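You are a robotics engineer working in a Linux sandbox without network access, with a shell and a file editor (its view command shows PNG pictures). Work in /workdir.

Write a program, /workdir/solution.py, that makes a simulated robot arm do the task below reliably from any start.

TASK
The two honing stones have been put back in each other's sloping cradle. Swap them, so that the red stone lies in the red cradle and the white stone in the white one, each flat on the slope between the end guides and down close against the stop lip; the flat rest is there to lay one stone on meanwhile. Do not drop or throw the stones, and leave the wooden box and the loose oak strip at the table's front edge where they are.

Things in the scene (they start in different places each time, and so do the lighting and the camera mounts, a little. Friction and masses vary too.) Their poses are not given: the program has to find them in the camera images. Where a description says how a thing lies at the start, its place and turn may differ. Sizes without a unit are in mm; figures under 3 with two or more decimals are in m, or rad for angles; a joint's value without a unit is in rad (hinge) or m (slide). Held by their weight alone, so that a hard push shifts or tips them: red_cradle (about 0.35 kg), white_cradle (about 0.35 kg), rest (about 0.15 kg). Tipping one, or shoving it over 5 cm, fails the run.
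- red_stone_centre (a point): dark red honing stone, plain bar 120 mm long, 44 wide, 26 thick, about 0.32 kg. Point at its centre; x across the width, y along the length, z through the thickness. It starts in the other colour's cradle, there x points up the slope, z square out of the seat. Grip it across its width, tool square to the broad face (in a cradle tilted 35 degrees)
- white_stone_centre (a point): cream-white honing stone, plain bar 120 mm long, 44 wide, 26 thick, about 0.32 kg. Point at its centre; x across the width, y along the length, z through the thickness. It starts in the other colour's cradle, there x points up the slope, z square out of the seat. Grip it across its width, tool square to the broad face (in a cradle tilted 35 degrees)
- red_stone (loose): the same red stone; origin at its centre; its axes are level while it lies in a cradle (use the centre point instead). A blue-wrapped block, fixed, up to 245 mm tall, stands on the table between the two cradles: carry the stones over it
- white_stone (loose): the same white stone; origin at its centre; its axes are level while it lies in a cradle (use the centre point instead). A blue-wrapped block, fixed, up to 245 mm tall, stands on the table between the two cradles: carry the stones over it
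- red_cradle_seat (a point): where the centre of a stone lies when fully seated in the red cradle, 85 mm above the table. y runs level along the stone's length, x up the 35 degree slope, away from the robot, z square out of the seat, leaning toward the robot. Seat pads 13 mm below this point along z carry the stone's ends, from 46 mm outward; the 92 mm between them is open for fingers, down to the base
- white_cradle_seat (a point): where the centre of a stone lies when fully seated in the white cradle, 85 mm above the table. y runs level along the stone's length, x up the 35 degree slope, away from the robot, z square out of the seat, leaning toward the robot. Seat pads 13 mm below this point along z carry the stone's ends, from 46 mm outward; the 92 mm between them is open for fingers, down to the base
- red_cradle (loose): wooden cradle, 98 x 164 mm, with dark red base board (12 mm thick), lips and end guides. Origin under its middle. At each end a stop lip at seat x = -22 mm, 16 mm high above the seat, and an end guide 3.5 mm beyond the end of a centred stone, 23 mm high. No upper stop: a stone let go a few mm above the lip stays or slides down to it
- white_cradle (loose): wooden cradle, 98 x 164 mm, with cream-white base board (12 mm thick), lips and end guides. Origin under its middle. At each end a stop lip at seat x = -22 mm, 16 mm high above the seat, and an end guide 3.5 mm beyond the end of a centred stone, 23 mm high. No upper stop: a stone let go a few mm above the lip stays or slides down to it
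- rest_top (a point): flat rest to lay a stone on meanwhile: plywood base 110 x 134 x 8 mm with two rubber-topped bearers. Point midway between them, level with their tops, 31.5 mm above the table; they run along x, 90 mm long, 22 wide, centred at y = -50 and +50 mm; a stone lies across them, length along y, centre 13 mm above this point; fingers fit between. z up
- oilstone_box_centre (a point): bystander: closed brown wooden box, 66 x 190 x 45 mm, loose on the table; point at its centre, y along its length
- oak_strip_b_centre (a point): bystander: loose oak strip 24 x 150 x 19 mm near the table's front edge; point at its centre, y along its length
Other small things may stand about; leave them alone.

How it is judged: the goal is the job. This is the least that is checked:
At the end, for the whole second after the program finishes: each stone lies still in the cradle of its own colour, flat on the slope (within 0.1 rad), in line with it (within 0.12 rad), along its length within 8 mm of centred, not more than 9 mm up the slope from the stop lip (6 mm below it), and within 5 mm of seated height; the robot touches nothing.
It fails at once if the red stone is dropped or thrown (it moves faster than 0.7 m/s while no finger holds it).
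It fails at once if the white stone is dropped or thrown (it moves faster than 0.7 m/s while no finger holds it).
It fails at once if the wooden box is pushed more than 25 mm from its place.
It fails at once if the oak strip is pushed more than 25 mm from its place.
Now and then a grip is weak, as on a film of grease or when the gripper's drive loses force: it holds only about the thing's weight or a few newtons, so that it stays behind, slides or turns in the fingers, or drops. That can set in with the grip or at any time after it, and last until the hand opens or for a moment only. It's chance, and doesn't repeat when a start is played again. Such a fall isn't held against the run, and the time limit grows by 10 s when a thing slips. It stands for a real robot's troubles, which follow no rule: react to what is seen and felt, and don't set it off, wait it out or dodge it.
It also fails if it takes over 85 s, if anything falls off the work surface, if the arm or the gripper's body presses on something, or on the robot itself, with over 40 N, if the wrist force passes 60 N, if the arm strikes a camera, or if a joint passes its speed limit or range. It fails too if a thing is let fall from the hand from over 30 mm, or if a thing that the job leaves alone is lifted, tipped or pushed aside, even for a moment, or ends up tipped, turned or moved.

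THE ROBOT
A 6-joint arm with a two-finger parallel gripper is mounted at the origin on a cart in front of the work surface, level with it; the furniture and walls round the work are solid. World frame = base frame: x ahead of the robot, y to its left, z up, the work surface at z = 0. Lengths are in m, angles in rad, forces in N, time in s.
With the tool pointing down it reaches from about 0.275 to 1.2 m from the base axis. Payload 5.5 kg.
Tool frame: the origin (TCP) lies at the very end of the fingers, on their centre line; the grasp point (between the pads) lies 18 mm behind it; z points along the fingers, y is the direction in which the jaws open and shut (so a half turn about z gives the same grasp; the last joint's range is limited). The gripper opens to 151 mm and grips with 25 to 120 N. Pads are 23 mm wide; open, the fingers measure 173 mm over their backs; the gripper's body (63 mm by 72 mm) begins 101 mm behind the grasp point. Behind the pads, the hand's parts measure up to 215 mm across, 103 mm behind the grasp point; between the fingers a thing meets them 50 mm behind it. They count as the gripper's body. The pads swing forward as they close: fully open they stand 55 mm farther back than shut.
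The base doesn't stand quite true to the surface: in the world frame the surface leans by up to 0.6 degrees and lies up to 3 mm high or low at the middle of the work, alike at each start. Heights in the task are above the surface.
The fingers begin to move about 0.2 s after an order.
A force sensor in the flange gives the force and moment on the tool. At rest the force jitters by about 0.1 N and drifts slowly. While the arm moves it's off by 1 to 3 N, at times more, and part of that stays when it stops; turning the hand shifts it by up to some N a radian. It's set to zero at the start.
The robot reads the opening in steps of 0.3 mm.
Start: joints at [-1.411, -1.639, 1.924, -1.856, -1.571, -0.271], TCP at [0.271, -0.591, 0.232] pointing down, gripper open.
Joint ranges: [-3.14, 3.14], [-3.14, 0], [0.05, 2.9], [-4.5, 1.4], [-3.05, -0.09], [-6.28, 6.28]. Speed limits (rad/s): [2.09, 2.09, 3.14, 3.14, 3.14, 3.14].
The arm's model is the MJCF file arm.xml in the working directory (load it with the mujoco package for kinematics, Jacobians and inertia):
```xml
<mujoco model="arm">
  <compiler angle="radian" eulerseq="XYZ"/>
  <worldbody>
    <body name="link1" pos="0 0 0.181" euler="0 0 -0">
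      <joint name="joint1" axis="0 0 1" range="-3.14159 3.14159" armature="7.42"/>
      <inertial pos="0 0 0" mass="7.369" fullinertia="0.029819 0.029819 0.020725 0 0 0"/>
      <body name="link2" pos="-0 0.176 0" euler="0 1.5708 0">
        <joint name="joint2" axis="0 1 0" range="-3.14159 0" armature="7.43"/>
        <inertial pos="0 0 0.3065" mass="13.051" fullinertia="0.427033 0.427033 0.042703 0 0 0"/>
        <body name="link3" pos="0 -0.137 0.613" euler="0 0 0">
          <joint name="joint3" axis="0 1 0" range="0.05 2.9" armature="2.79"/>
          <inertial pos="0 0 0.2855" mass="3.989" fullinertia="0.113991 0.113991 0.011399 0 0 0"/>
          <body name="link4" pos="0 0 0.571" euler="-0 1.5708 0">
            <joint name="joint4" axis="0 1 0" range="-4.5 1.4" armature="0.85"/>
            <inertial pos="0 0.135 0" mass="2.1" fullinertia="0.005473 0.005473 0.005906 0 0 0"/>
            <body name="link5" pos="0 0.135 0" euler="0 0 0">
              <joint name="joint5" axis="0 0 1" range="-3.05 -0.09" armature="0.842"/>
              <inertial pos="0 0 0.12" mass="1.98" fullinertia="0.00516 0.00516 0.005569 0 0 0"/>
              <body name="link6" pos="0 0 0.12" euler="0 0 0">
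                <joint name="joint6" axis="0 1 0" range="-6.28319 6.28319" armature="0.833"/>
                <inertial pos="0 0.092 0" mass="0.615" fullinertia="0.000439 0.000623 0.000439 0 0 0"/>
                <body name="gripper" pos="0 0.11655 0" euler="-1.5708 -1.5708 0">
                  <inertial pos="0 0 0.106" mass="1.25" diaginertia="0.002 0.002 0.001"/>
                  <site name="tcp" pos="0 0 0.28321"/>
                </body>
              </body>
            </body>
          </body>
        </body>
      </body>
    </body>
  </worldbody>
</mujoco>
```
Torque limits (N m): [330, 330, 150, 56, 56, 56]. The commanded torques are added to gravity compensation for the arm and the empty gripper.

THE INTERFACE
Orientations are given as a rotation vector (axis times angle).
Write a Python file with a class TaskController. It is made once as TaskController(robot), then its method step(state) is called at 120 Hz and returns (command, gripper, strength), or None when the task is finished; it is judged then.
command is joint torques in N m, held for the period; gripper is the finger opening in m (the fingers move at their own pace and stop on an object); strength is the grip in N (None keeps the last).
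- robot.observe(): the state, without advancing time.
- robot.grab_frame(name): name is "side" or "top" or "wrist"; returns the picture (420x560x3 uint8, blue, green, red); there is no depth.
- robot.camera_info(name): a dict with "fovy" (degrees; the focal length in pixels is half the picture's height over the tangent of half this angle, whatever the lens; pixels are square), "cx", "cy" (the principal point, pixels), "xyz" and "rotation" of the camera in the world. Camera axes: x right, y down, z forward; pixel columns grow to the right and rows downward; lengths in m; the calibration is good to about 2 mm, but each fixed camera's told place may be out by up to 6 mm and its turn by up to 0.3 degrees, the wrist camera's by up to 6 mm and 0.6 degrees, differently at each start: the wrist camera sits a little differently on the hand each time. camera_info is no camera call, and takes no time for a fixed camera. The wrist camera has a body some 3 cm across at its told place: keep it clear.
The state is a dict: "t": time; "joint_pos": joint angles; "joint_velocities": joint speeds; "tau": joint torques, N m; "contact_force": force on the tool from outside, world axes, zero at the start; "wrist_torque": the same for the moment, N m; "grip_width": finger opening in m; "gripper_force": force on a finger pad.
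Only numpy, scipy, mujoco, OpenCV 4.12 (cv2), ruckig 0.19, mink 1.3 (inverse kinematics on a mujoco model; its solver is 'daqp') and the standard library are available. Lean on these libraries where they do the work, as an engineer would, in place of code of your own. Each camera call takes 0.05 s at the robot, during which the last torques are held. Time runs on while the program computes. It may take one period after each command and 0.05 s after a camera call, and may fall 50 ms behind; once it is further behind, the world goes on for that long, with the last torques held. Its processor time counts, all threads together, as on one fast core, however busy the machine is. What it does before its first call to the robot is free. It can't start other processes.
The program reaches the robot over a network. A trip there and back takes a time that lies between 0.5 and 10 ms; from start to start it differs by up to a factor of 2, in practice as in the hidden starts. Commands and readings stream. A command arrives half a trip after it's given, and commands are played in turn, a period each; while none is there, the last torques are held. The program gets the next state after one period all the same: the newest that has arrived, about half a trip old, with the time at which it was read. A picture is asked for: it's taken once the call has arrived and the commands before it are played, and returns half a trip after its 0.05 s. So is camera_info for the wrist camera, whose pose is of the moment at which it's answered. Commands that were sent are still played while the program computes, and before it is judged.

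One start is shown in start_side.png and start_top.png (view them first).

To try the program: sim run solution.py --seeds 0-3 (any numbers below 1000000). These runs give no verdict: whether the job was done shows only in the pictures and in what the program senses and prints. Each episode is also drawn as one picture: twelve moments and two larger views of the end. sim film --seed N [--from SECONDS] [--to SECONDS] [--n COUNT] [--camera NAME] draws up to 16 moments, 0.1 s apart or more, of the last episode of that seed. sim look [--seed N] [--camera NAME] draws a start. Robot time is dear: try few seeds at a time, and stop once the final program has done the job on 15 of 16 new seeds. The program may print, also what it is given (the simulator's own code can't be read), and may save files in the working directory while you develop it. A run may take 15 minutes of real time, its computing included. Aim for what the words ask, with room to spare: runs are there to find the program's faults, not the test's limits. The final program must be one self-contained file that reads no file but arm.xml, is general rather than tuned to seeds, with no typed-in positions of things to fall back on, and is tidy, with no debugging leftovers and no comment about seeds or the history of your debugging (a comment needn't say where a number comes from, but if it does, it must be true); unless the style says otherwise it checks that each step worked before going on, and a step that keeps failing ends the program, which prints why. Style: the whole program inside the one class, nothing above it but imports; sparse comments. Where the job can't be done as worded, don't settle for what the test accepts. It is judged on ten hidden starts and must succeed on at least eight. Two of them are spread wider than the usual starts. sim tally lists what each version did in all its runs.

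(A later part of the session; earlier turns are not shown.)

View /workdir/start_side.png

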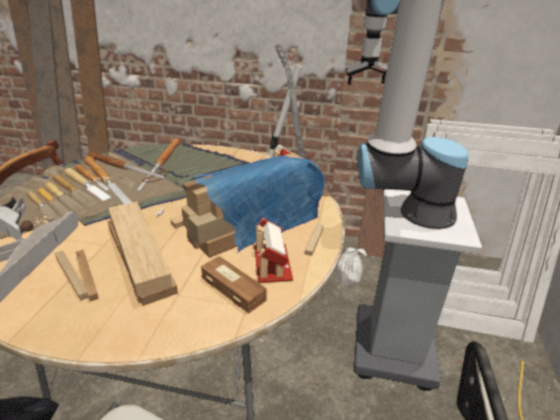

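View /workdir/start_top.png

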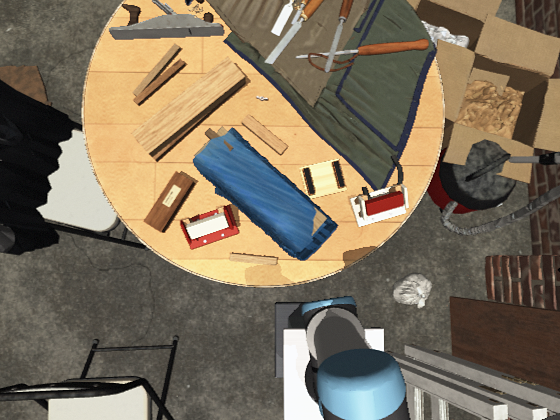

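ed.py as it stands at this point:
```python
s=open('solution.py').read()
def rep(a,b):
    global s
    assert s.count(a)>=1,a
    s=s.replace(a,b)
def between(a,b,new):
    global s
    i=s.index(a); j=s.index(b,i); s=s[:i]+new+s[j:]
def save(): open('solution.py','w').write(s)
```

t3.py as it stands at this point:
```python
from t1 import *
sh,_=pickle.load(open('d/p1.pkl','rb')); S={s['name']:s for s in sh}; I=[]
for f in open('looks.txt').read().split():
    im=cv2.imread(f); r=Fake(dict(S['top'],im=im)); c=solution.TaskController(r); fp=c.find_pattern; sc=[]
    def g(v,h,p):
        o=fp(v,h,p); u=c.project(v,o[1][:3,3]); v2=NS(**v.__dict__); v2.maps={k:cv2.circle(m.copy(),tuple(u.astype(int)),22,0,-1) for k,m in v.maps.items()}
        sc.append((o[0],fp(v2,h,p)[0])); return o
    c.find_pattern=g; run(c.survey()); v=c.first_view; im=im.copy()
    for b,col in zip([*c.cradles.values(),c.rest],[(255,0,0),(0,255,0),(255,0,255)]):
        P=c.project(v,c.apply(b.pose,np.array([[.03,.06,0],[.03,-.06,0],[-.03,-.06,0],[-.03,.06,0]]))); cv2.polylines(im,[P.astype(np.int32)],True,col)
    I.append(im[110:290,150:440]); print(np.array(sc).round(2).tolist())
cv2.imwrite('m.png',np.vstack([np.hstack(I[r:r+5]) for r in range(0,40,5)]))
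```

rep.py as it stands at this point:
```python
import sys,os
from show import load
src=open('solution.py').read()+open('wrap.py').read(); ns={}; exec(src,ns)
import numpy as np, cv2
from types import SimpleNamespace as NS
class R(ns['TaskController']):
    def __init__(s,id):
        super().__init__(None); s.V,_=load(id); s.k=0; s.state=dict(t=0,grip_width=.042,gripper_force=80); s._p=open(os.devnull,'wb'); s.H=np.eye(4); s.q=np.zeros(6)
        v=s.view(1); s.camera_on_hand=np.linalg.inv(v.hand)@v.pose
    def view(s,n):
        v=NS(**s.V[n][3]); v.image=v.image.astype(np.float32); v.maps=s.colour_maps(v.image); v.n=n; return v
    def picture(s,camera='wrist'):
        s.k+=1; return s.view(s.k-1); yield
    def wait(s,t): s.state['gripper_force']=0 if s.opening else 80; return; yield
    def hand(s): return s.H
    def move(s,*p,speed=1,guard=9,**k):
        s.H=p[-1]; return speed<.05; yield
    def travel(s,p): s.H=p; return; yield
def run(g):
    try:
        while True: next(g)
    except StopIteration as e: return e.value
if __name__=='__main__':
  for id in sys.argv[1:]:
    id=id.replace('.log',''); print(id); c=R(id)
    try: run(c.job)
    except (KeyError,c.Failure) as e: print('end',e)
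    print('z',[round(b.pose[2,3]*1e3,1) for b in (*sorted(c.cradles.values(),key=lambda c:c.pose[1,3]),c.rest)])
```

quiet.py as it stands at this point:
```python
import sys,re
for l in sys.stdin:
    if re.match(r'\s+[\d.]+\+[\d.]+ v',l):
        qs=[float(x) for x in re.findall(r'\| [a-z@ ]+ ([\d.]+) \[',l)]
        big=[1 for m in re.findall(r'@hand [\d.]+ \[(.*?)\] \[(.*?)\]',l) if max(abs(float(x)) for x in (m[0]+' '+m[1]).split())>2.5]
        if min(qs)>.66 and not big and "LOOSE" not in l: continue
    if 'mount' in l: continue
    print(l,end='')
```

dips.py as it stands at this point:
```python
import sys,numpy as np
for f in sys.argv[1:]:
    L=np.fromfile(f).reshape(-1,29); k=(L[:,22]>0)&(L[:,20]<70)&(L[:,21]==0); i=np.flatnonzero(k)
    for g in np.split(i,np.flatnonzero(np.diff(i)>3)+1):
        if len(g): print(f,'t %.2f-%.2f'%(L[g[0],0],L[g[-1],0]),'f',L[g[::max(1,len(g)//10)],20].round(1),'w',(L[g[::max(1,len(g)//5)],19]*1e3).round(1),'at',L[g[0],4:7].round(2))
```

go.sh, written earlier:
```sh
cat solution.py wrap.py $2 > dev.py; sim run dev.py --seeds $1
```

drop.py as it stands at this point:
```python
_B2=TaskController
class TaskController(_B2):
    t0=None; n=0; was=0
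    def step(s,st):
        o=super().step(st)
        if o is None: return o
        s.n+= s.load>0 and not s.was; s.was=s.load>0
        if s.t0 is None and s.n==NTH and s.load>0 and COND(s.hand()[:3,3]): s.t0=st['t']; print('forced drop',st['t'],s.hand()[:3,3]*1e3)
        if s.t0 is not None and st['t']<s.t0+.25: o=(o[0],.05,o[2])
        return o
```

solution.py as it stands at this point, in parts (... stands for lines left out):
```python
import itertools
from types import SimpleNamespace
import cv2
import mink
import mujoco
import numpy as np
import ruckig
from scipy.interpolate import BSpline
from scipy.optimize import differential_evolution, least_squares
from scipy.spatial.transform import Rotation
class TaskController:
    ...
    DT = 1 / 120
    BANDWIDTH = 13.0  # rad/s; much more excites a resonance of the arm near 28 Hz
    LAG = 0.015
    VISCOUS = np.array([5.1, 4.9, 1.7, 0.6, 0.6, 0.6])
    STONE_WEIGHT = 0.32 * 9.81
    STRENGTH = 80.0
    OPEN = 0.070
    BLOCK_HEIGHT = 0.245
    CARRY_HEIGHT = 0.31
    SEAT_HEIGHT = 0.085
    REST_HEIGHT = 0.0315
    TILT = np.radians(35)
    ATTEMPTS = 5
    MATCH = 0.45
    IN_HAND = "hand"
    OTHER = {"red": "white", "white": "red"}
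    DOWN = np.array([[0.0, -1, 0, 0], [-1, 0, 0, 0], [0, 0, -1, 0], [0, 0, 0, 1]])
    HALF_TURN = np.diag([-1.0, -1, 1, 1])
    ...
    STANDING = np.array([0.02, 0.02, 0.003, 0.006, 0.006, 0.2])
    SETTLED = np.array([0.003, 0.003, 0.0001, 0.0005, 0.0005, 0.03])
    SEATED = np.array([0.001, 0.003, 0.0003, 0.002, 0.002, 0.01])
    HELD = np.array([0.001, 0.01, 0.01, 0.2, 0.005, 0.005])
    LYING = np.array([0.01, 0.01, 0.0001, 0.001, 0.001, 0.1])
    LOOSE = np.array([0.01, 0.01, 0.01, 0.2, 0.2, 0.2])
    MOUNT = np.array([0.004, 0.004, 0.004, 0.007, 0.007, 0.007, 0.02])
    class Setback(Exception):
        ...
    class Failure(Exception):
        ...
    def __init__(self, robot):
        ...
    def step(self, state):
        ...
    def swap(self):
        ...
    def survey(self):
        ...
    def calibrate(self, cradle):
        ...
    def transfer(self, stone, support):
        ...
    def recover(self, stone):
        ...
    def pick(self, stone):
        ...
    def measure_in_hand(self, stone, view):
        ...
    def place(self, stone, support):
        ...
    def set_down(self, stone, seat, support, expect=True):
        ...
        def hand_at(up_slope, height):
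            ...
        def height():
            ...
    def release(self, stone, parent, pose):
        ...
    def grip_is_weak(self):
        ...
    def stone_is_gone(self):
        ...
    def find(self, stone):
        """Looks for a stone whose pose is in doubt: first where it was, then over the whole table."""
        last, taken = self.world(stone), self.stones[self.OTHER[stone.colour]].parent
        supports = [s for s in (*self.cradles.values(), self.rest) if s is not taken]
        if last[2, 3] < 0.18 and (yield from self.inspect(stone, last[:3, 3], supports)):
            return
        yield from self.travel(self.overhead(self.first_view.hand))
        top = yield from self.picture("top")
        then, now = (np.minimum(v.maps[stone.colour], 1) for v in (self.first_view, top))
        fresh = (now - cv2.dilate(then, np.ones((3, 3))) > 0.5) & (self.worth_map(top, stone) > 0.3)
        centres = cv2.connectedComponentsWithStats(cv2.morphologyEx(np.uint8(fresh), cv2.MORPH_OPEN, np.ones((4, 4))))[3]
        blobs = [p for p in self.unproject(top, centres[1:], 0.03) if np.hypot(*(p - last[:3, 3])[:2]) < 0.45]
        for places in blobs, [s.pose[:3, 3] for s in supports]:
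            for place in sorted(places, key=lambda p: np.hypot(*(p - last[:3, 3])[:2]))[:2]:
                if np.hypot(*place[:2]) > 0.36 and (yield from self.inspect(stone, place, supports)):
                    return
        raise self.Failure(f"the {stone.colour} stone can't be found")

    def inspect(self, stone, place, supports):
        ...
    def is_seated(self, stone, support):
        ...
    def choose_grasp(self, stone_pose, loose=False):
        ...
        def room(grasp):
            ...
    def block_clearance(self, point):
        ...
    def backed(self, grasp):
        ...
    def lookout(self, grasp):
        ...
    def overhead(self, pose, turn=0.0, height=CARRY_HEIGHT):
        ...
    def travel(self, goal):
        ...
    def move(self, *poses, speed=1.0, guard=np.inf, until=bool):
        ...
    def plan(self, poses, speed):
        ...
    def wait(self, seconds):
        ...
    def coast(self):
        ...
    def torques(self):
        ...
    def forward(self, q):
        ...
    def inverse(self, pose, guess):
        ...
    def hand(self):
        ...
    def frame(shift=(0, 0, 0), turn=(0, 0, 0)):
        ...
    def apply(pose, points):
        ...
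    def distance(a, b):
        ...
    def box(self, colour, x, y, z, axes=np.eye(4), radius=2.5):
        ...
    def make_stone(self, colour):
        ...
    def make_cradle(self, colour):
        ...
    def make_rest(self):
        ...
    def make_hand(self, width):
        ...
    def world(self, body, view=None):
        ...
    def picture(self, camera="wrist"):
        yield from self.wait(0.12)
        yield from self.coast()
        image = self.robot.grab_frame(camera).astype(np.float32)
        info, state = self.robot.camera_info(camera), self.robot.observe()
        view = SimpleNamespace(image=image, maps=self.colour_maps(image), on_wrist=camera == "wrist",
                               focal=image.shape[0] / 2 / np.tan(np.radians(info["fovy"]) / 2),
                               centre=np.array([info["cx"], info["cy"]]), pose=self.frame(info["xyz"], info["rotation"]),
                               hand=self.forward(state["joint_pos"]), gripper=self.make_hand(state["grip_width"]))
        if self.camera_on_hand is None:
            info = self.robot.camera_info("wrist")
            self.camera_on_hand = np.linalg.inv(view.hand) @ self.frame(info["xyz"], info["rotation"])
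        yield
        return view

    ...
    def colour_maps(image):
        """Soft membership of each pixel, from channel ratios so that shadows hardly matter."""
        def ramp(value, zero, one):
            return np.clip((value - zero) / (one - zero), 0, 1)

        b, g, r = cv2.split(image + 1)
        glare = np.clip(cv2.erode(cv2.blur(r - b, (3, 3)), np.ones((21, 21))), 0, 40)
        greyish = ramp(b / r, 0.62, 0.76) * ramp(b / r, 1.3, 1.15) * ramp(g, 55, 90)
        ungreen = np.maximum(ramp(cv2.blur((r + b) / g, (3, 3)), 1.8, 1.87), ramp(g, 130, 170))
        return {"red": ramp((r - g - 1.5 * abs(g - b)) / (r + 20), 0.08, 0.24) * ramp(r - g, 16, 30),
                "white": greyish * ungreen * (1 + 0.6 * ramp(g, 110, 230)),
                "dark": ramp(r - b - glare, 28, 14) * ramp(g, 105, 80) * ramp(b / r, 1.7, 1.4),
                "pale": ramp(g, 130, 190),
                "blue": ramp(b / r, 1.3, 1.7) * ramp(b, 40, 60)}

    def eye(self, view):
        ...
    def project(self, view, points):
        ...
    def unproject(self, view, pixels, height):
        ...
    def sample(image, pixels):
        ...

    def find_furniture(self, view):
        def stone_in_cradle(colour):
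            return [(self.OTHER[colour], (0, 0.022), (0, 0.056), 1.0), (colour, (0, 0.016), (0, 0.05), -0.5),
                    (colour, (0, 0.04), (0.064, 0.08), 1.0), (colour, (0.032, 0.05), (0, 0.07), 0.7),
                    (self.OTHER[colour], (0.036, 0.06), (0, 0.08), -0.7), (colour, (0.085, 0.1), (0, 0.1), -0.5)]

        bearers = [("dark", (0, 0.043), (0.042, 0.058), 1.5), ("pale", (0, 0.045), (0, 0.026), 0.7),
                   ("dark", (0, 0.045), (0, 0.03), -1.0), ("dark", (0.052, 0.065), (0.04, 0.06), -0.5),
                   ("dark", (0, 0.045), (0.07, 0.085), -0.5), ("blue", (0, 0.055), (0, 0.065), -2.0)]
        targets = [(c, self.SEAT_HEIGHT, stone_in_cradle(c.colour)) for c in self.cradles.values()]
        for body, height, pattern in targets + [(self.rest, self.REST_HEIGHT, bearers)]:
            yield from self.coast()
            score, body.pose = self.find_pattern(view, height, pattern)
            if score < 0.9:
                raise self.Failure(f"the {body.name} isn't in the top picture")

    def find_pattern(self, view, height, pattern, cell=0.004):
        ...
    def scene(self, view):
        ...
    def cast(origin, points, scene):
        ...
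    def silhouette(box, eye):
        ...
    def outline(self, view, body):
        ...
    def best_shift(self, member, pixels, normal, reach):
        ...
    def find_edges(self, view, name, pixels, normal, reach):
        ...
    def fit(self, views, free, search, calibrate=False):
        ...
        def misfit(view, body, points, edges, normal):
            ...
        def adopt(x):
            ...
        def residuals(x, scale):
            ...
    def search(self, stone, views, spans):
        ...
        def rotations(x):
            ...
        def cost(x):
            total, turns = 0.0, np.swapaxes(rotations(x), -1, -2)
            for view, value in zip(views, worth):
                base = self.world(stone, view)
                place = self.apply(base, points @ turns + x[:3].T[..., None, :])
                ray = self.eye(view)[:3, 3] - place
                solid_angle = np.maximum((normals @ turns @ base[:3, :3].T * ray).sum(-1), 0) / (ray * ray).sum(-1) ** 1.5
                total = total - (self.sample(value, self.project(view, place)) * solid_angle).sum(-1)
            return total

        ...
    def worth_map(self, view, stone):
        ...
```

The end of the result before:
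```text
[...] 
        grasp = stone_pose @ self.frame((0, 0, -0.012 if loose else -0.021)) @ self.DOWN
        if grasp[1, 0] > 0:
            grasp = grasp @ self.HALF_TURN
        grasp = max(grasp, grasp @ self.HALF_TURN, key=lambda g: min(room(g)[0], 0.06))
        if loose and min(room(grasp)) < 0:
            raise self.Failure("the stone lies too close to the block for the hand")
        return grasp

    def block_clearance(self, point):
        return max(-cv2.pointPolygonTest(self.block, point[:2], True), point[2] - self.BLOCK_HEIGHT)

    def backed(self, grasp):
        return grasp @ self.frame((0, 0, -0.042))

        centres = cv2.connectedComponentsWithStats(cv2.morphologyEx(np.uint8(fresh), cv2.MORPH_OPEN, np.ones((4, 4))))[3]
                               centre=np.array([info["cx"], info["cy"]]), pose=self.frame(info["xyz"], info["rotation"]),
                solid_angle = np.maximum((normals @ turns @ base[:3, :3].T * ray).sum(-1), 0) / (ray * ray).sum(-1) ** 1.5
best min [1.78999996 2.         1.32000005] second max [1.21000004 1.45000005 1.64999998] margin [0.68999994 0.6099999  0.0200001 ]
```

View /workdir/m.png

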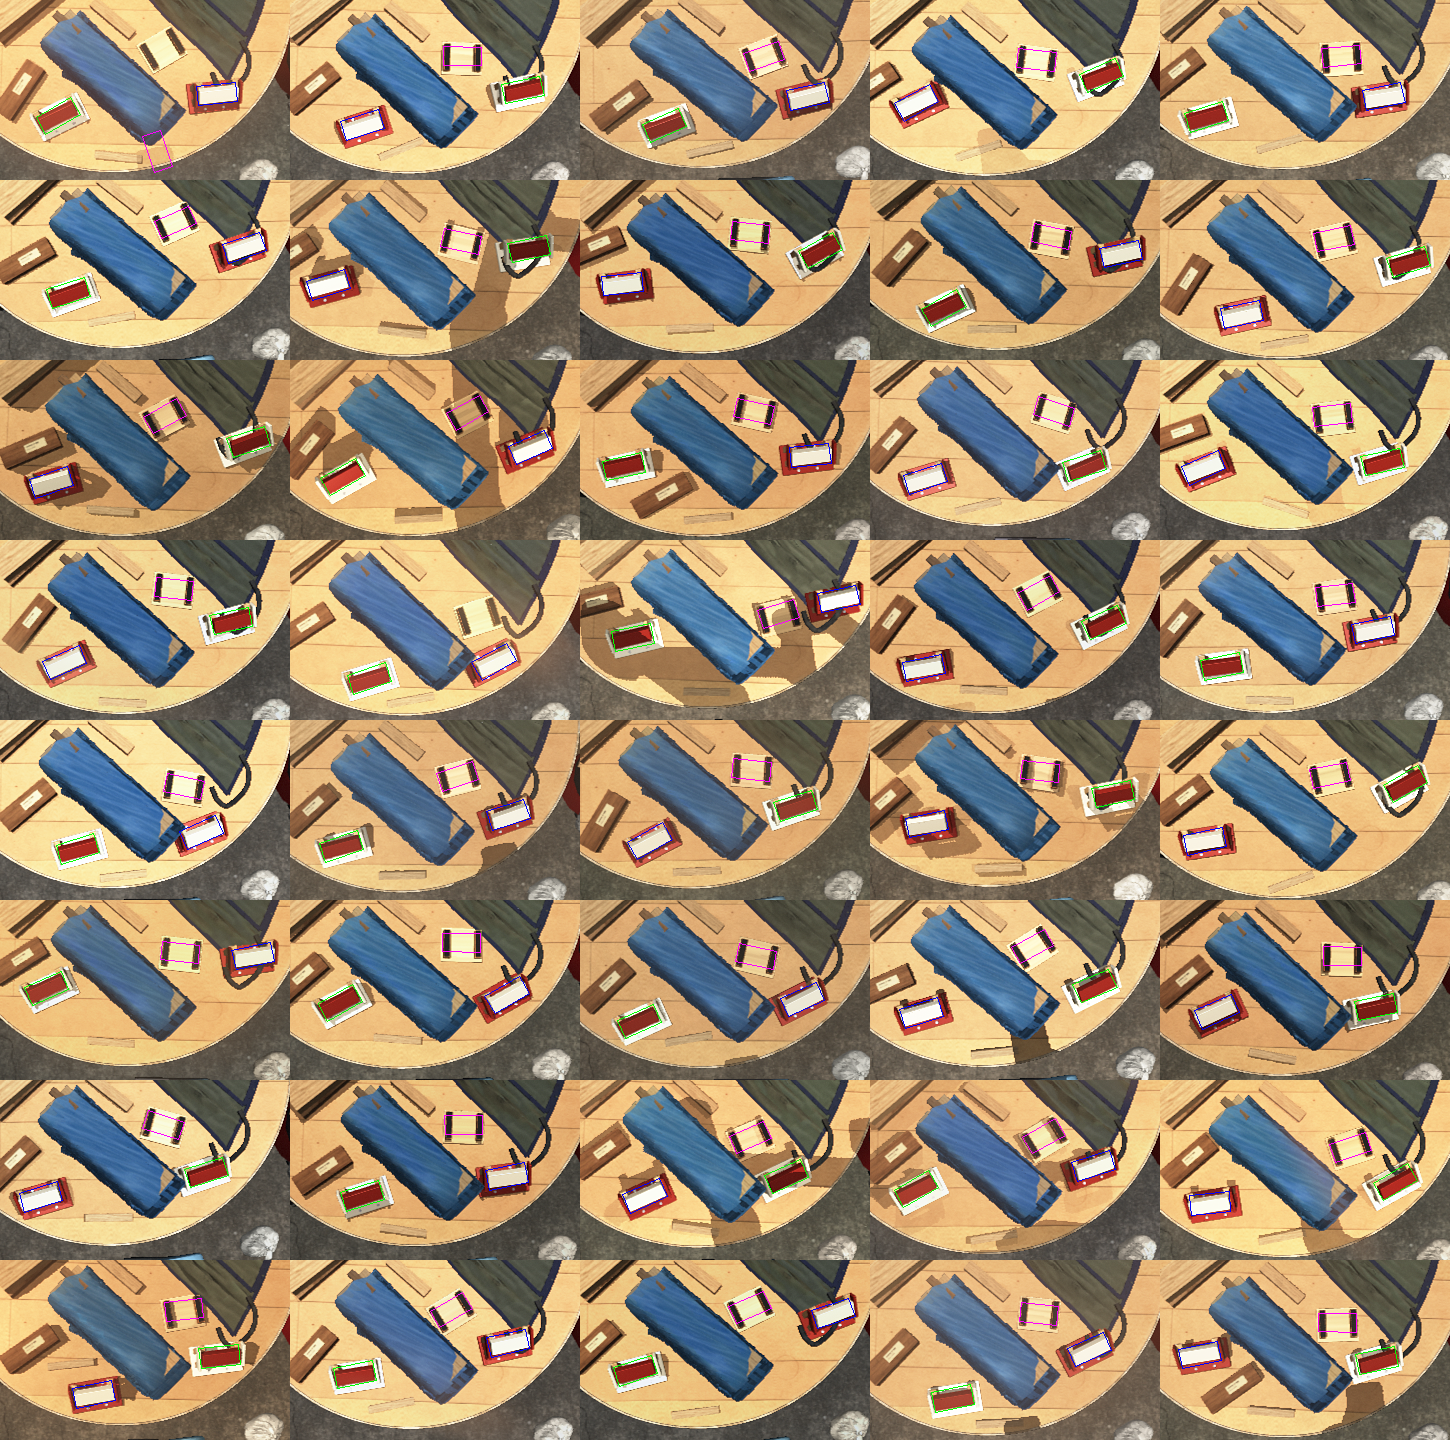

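```bash
cd /workdir; cat > e5.py <<'E'
from ed import *
between('        bearers = [("dark"','        targets =','''        bearers = [("stripe", (0, 0.043), (0.042, 0.058), 2.0), ("pale", (0, 0.045), (0, 0.026), 0.4),
                   ("stripe", (0, 0.045), (0, 0.03), -1.5), ("stripe", (0.052, 0.065), (0.04, 0.06), -0.5),
                   ("dark", (0, 0.045), (0, 0.03), -1.0), ("blue", (0, 0.055), (0, 0.065), -2.0)]
''')
rep('''        glare = np.clip(cv2.erode(cv2.blur(r - b, (3, 3)), np.ones((21, 21))), 0, 40)
''','''        glare_tint, glare = (np.clip(cv2.erode(cv2.blur(v, (3, 3)), np.ones((21, 21))), 0, most)
                             for v, most in ((r - b, 45), (g, 70)))
''')
rep('''ramp(r - b - glare, 28, 14) * ramp(g, 105, 80) * ramp(b / r, 1.7, 1.4),
''','''ramp(r - b - glare_tint, 28, 14) * ramp(g - glare, 70, 45) * ramp(b / r, 1.7, 1.4),
                "stripe": ramp(r / cv2.morphologyEx(r, cv2.MORPH_CLOSE, np.ones((13, 13))), 0.8, 0.55),
''')
rep('''        centres = cv2.connectedComponentsWithStats(cv2.morphologyEx(np.uint8(fresh), cv2.MORPH_OPEN, np.ones((4, 4))))[3]
''','''        fresh = cv2.morphologyEx(np.uint8(fresh), cv2.MORPH_OPEN, np.ones((4, 4)))
        centres = cv2.connectedComponentsWithStats(fresh)[3]
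''')
rep('''centre=np.array([info["cx"], info["cy"]]), pose=''','''centre=np.array([info["cx"], info["cy"]]),
                               pose=''')
rep('''                solid_angle = np.maximum((normals @ turns @ base[:3, :3].T * ray).sum(-1), 0) / (ray * ray).sum(-1) ** 1.5
''','''                facing = np.maximum((normals @ turns @ base[:3, :3].T * ray).sum(-1), 0)
                solid_angle = facing / (ray * ray).sum(-1) ** 1.5
''')
save()
E
python e5.py; python t3.py | python -c "
import sys,numpy as np
A=np.array([eval(l) for l in sys.stdin]); print('best min',A[:,:,0].min(0),'second max',A[:,:,1].max(0),'margin',np.sort(A[:,:,0]-A[:,:,1],axis=0)[:3])"
python rep.py d/r221*.log d/r22[23]*.log > out2.txt; grep -o "rest [0-9.]*" out2.txt | sort | head -5; grep ^z out2.txt | sed 's/np.float64//g'
```

View /workdir/m.png

```text
best min [1.78999996 2.         2.0999999 ] second max [1.21000004 1.45000005 1.90999997] margin [[0.68999994 0.6099999  0.41999996]
 [0.82999992 0.61000001 0.45999992]
 [0.83999991 0.70999992 0.45999992]]
rest 0.81
rest 0.84
rest 0.93
rest 0.94
rest 0.94
z [(85.6), (85.0), (31.5)]
z [(85.4), (89.2), (31.7)]
z [(84.6), (88.9), (31.7)]
z [(85.5), (89.7), (31.6)]
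z [(85.1), (88.4), (31.2)]
z [(85.1), (89.3), (31.3)]
z [(85.8), (89.0), (31.7)]
z [(87.0), (89.9), (32.3)]
z [(86.2), (89.5), (32.2)]
z [(84.9), (88.9), (32.0)]
z [(85.0), (88.6), (30.8)]
z [(85.0), (89.5), (31.8)]
z [(85.5), (89.1), (32.6)]
z [(85.9), (90.8), (32.4)]
```

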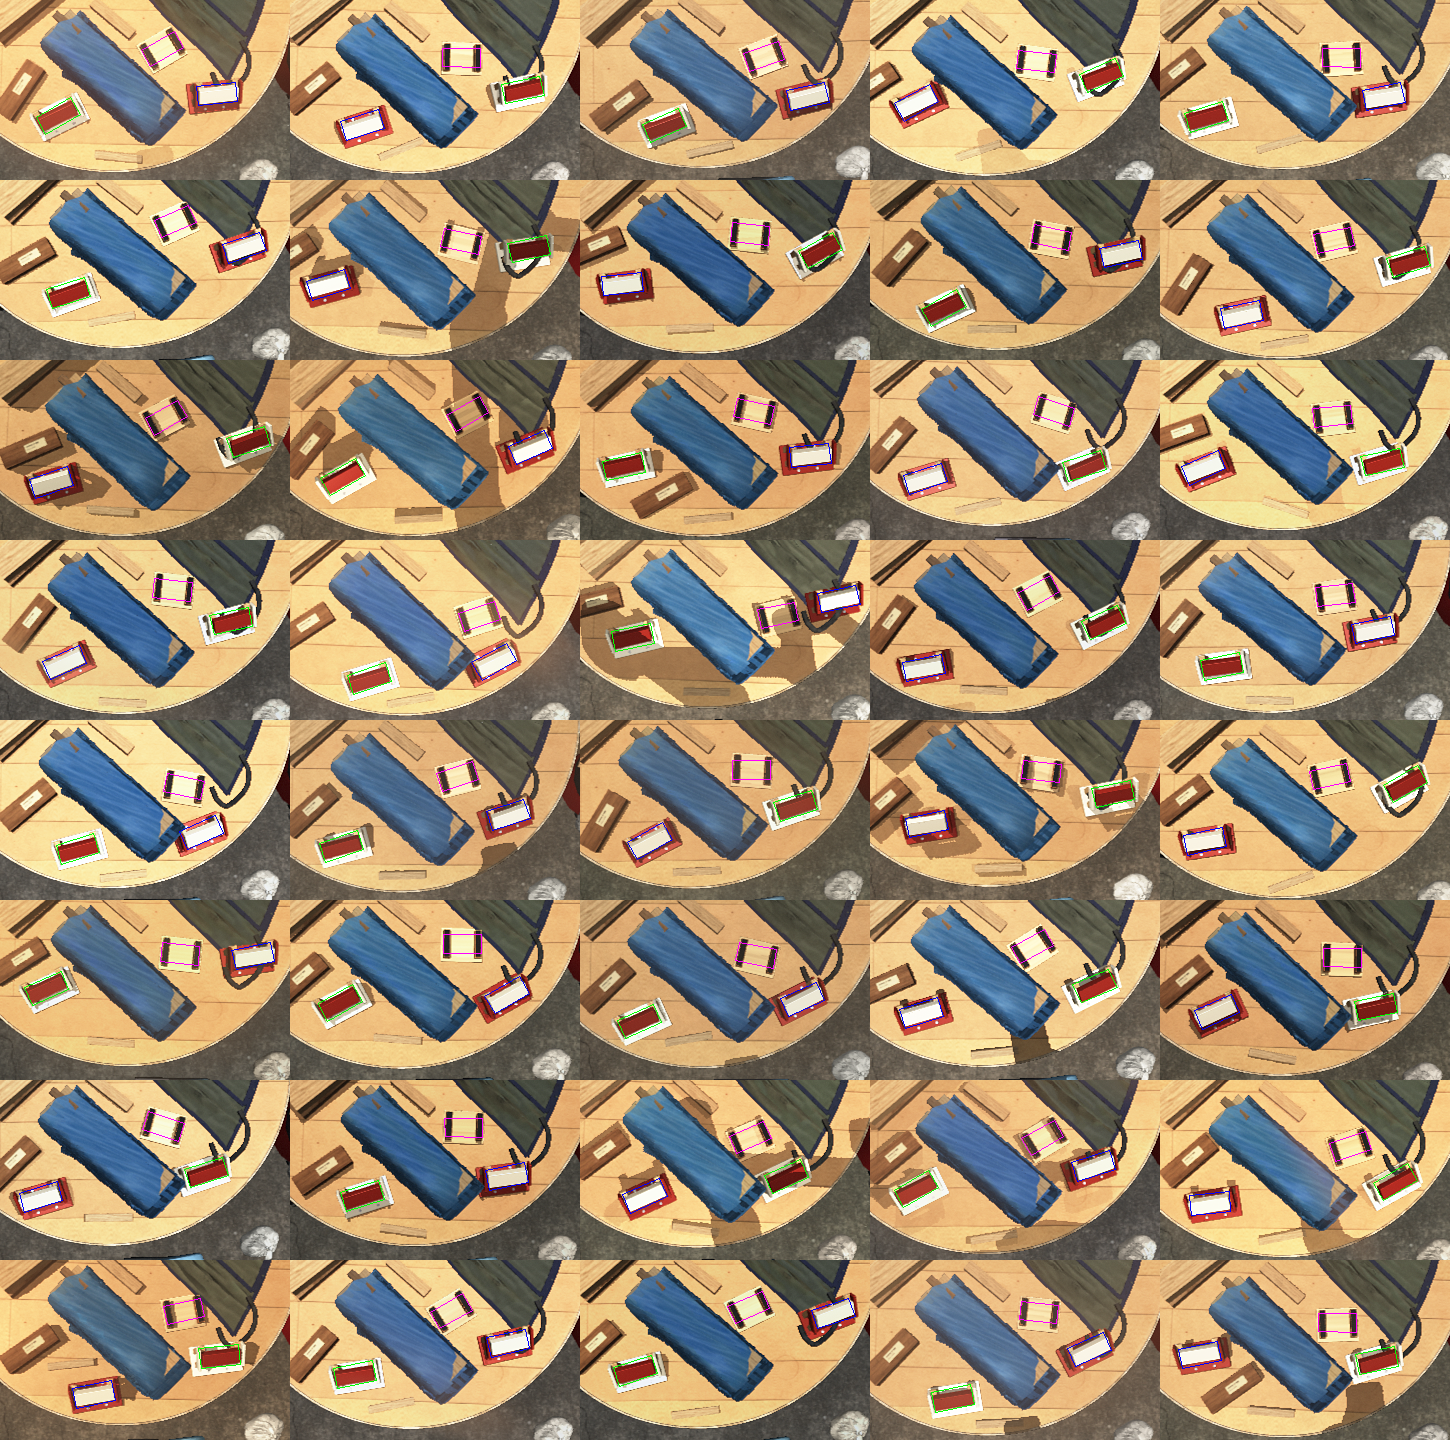

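```bash
cd /workdir; sed -i 's/o=(o\[0\],.05,o\[2\])/o=(o[0],.07,o[2])/' drop.py
sh go.sh 116,117,120,125 > o1.txt 2>&1 || true; cat o1.txt | python quiet.py; python dips.py $(ls -t d/r*.log | head -4)
(cat drop.py; echo "NTH=1; COND=lambda p: p[2]>.17") > x.py; sh go.sh 111 x.py > o2.txt
(cat drop.py; echo "NTH=3; COND=lambda p: p[2]>.12") > x.py; sh go.sh 114 x.py >> o2.txt; python quiet.py < o2.txt | sed 's/\[.*\] LOOSE/LOOSE/'
```

```text
seed 116: ran (59.04 s, 1.26 s of it while the program computed)
  peaks (forces smoothed over 0.04 s; joint_speed as a share of its limit): {'wrist_N': 14.99, 'joint_speed': 0.56}
  printed:
    d/r23333_19611
    16.9+0.17 v7 | white@hand 0.98 [ 0.7  0.2 -5.1] [-0.8 -0.  -0. ]
    44.9 s, white stone: put back for a fresh grip
    both stones are seated in their own cradles
seed 117: ran (54.09 s, 1.2 s of it while the program computed)
  peaks (forces smoothed over 0.04 s; joint_speed as a share of its limit): {'wrist_N': 12.62, 'joint_speed': 0.38}
  printed:
    d/r23333_19759
    both stones are seated in their own cradles
seed 120: ran (54.54 s, 1.26 s of it while the program computed)
  peaks (forces smoothed over 0.04 s; joint_speed as a share of its limit): {'wrist_N': 13.69, 'joint_speed': 0.57}
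  printed:
    d/r23333_19640
    17.5+0.17 v7 | white@hand 0.90 [ 1.2 -0.1 -3.9] [-0.6 -0.   0.1]
    29.7+0.17 v10 | red@hand 0.98 [ 0.8  0.  -5.6] [0.7 0.  0. ]
    33.3+0.17 v11 | red@hand 1.00 [ 0.7 -0.1 -5. ] [ 0.5 -0.   0.1]
    both stones are seated in their own cradles
seed 125: ran (33.69 s, 1.17 s of it while the program computed)
  peaks (forces smoothed over 0.04 s; joint_speed as a share of its limit): {'wrist_N': 19.44, 'joint_speed': 0.38}
  printed:
    d/r23333_19587
    16.7+0.17 v7 | white@hand 0.90 [-0.  -1.7  3.6] [-6.3  0.   0. ]
    18.6 s, white stone: it met something on the way down
    20.2+0.17 v8 | white@hand 0.85 [-0.1 -1.9  4.4] [-6.9  0.   0.1]
    22.0 s, white stone: it met something on the way down
    23.6+0.17 v9 | white@hand 0.85 [-0.1 -2.1  5.1] [-7.2  0.   0.1]
    25.5 s, white stone: it met something on the way down
    27.1+0.17 v10 | white@hand 0.85 [-0.2 -2.1  5.8] [-6.6  0.   0.2]
    28.9 s, white stone: it met something on the way down
    30.5+0.17 v11 | white@hand 0.88 [-0.3 -2.1  6. ] [-6.2  0.   0.3]
    32.4 s, white stone: it met something on the way down
    giving up: the white stone couldn't be put on the rest
seed 116 drawn, picture: /workdir/pics/film_29_116.png
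seed 117 drawn, picture: /workdir/pics/film_29_117.png
seed 120 drawn, picture: /workdir/pics/film_29_120.png
seed 125 drawn, picture: /workdir/pics/film_29_125.png
4 run
d/r23333_19611.log t 42.62-42.88 f [62.1 34.5 27.9 25.6 24.8 24.6 24.3 24.2 24.2 24.1 24.4] w [42.5 43.4 43.4 43.4 43.4 43.4] at [ 0.6  -0.03  0.02]
d/r23333_19640.log t 28.48-28.57 f [62.6 42.8 38.6 31.5 27.4 26.6 24.3 23.1 22.8 22.1 21.6 21.  20.4] w [42.5 43.1 43.4 43.4 43.4 43.4 43.4] at [0.41 0.32 0.09]
seed 111: ran (78.96 s, 2.09 s of it while the program computed)
  peaks (forces smoothed over 0.04 s; joint_speed as a share of its limit): {'wrist_N': 25.28, 'joint_speed': 0.48}
  printed:
    d/r23394_19916
    forced drop 14.8083 [ 518.9 -144.3  170.1]
    16.1 s, white stone: it slipped out of the fingers
    20.9+0.17 v8 | white 0.08 [11.2  0.  -0. ] [0.  0.  0.2]
    21.7+0.17 v8 | white 0.12 LOOSE [681.9  27.    9.4] z[-43.2  88.7  16. ] y[ 33.8  32.4 -88.4]
    21.9+0.17 v8 | white 0.10 LOOSE [679.4  32.5   9.7] z[-14.   94.   31.1] y[ 36.5  34.  -86.7]
    22.0+0.17 v8 | white 0.17 LOOSE [690.7  38.5  10.4] z[84.6 39.5 35.8] y[ 28.6  23.1 -93. ]
    22.2+0.17 v8 | white 0.10 LOOSE [672.1  32.   11.4] z[83.9 30.4 45.1] y[ 35.   33.3 -87.6]
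    22.4+0.17 v8 | white 0.04 LOOSE [686.7  40.2  10.3] z[94.7 -2.8 32.1] y[ 31.6  28.2 -90.6]
    22.5+0.17 v8 | white 0.07 LOOSE [678.2  33.7  10.3] z[ 74.4 -66.7   4.7] y[ 36.1  34.1 -86.8]
    22.7+0.17 v8 | white 0.08 LOOSE [672.5  48.5  43.3] z[ 4.3  0.8 99.9] y[-44.4  89.6   1.2]
    30.4+0.17 v11 | white 0.04 [ 1.7 -8.5 -0. ] [-0.  -0.   0.7]
    31.3+0.17 v11 | white 0.85 LOOSE [ 683.1 -157.9    9.9] z[ -6.9 -12.4  99. ] y[-82.   57.2   1.5]
    31.4+0.17 v11 | white 0.63 LOOSE [ 681.1 -159.7   22.4] z[38.1 50.  77.8] y[-83.1  55.3   5.2]
    31.6+0.17 v11 | white 0.69 LOOSE [ 682.5 -159.4   32.1] z[48.5 67.7 55.4] y[-81.9  57.3   1.6]
    31.8+0.17 v11 | white 0.77 LOOSE [ 682.  -158.5   12.3] z[ 52.2  71.2 -46.9] y[-81.4  58.   -2.6]
    31.9+0.17 v11 | white 0.76 LOOSE [ 682.2 -158.6   12.1] z[ 49.4  72.7 -47.7] y[-81.9  57.3   2.4]
    32.1+0.17 v11 | white 0.85 LOOSE [ 683.2 -157.8    9.7] z[  7.7  13.4 -98.8] y[-82.   57.3   1.4]
    32.3+0.17 v11 | white 0.06 LOOSE [ 540.  -134.8   74. ] z[-62.5 -27.   73.2] y[-42.9  90.3  -3.3]
    34.6+0.17 v12 | white 0.61 LOOSE [ 682.2 -157.3    9.9] z[ -6.9 -12.4  99. ] y[-81.9  57.4   1.5]
    38.7+0.17 v13 | white@hand 0.50 [ -0.8  -0.8 -10.2] [-0.8 -0.   0.1]
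    39.4+0.17 v13 | white@hand 0.09 [ -1.  -25.1   9.4] [44.8  0.7  0.7]
    39.5 s, white stone: not seen in the hand
    42.2+0.17 v14 | white@hand 0.96 [-1.8 -1.7 -5.6] [-1.4  0.1 -0.1]
    69.2+0.17 v21 | white@hand 0.98 [-0.2  0.8 -4.1] [ 0. -0. -0.]
    both stones are seated in their own cradles
seed 111 drawn, picture: /workdir/pics/film_30_111.png
1 run
seed 114: ran (72.49 s, 1.53 s of it while the program computed)
  peaks (forces smoothed over 0.04 s; joint_speed as a share of its limit): {'wrist_N': 13.38, 'joint_speed': 0.56}
  printed:
    d/r23469_19667
    forced drop 45.2833 [645.5  48.1 121.3]
    46.6 s, red stone: it slipped out of the fingers
    55.9+0.17 v17 | red 1.00 LOOSE [639.4  53.4  44.5] z[  1.   -2.4 100. ] y[-25.2  96.7   2.6]
    56.0+0.17 v17 | red 1.00 LOOSE [638.8  52.8  46. ] z[18.   2.3 98.3] y[-25.4  96.7   2.4]
    56.2+0.17 v17 | red 0.67 LOOSE [638.   53.9  34.9] z[78.9 14.2 59.8] y[-24.5  96.5   9.4]
    56.4+0.17 v17 | red 0.57 LOOSE [647.3  55.3  36.6] z[97.  24.4 -0.9] y[-24.4  97.   -0.5]
    56.5+0.17 v17 | red 0.92 LOOSE [638.8  52.8  45.9] z[ 69.3  20.1 -69.2] y[-25.3  96.7   2.8]
    56.7+0.17 v17 | red 0.92 LOOSE [638.8  52.8  45.9] z[ 68.8  20.  -69.7] y[-25.3  96.7   2.8]
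    56.9+0.17 v17 | red 1.00 LOOSE [639.3  53.5  44.5] z[  0.5  -0.6 100. ] y[-25.1  96.8   0.7]
    58.7+0.17 v18 | red 1.00 LOOSE [638.8  53.7  44.5] z[  1.   -2.4 100. ] y[-25.1  96.8   2.5]
    62.7+0.17 v19 | red@hand 1.00 [ -0.6   0.7 -10.4] [-0.8 -0.   0.1]
    66.5+0.17 v20 | red@hand 1.00 [-0.6  0.4 -9.7] [-1.4 -0.   0.1]
    both stones are seated in their own cradles
seed 114 drawn, picture: /workdir/pics/film_31_114.png
1 run
```

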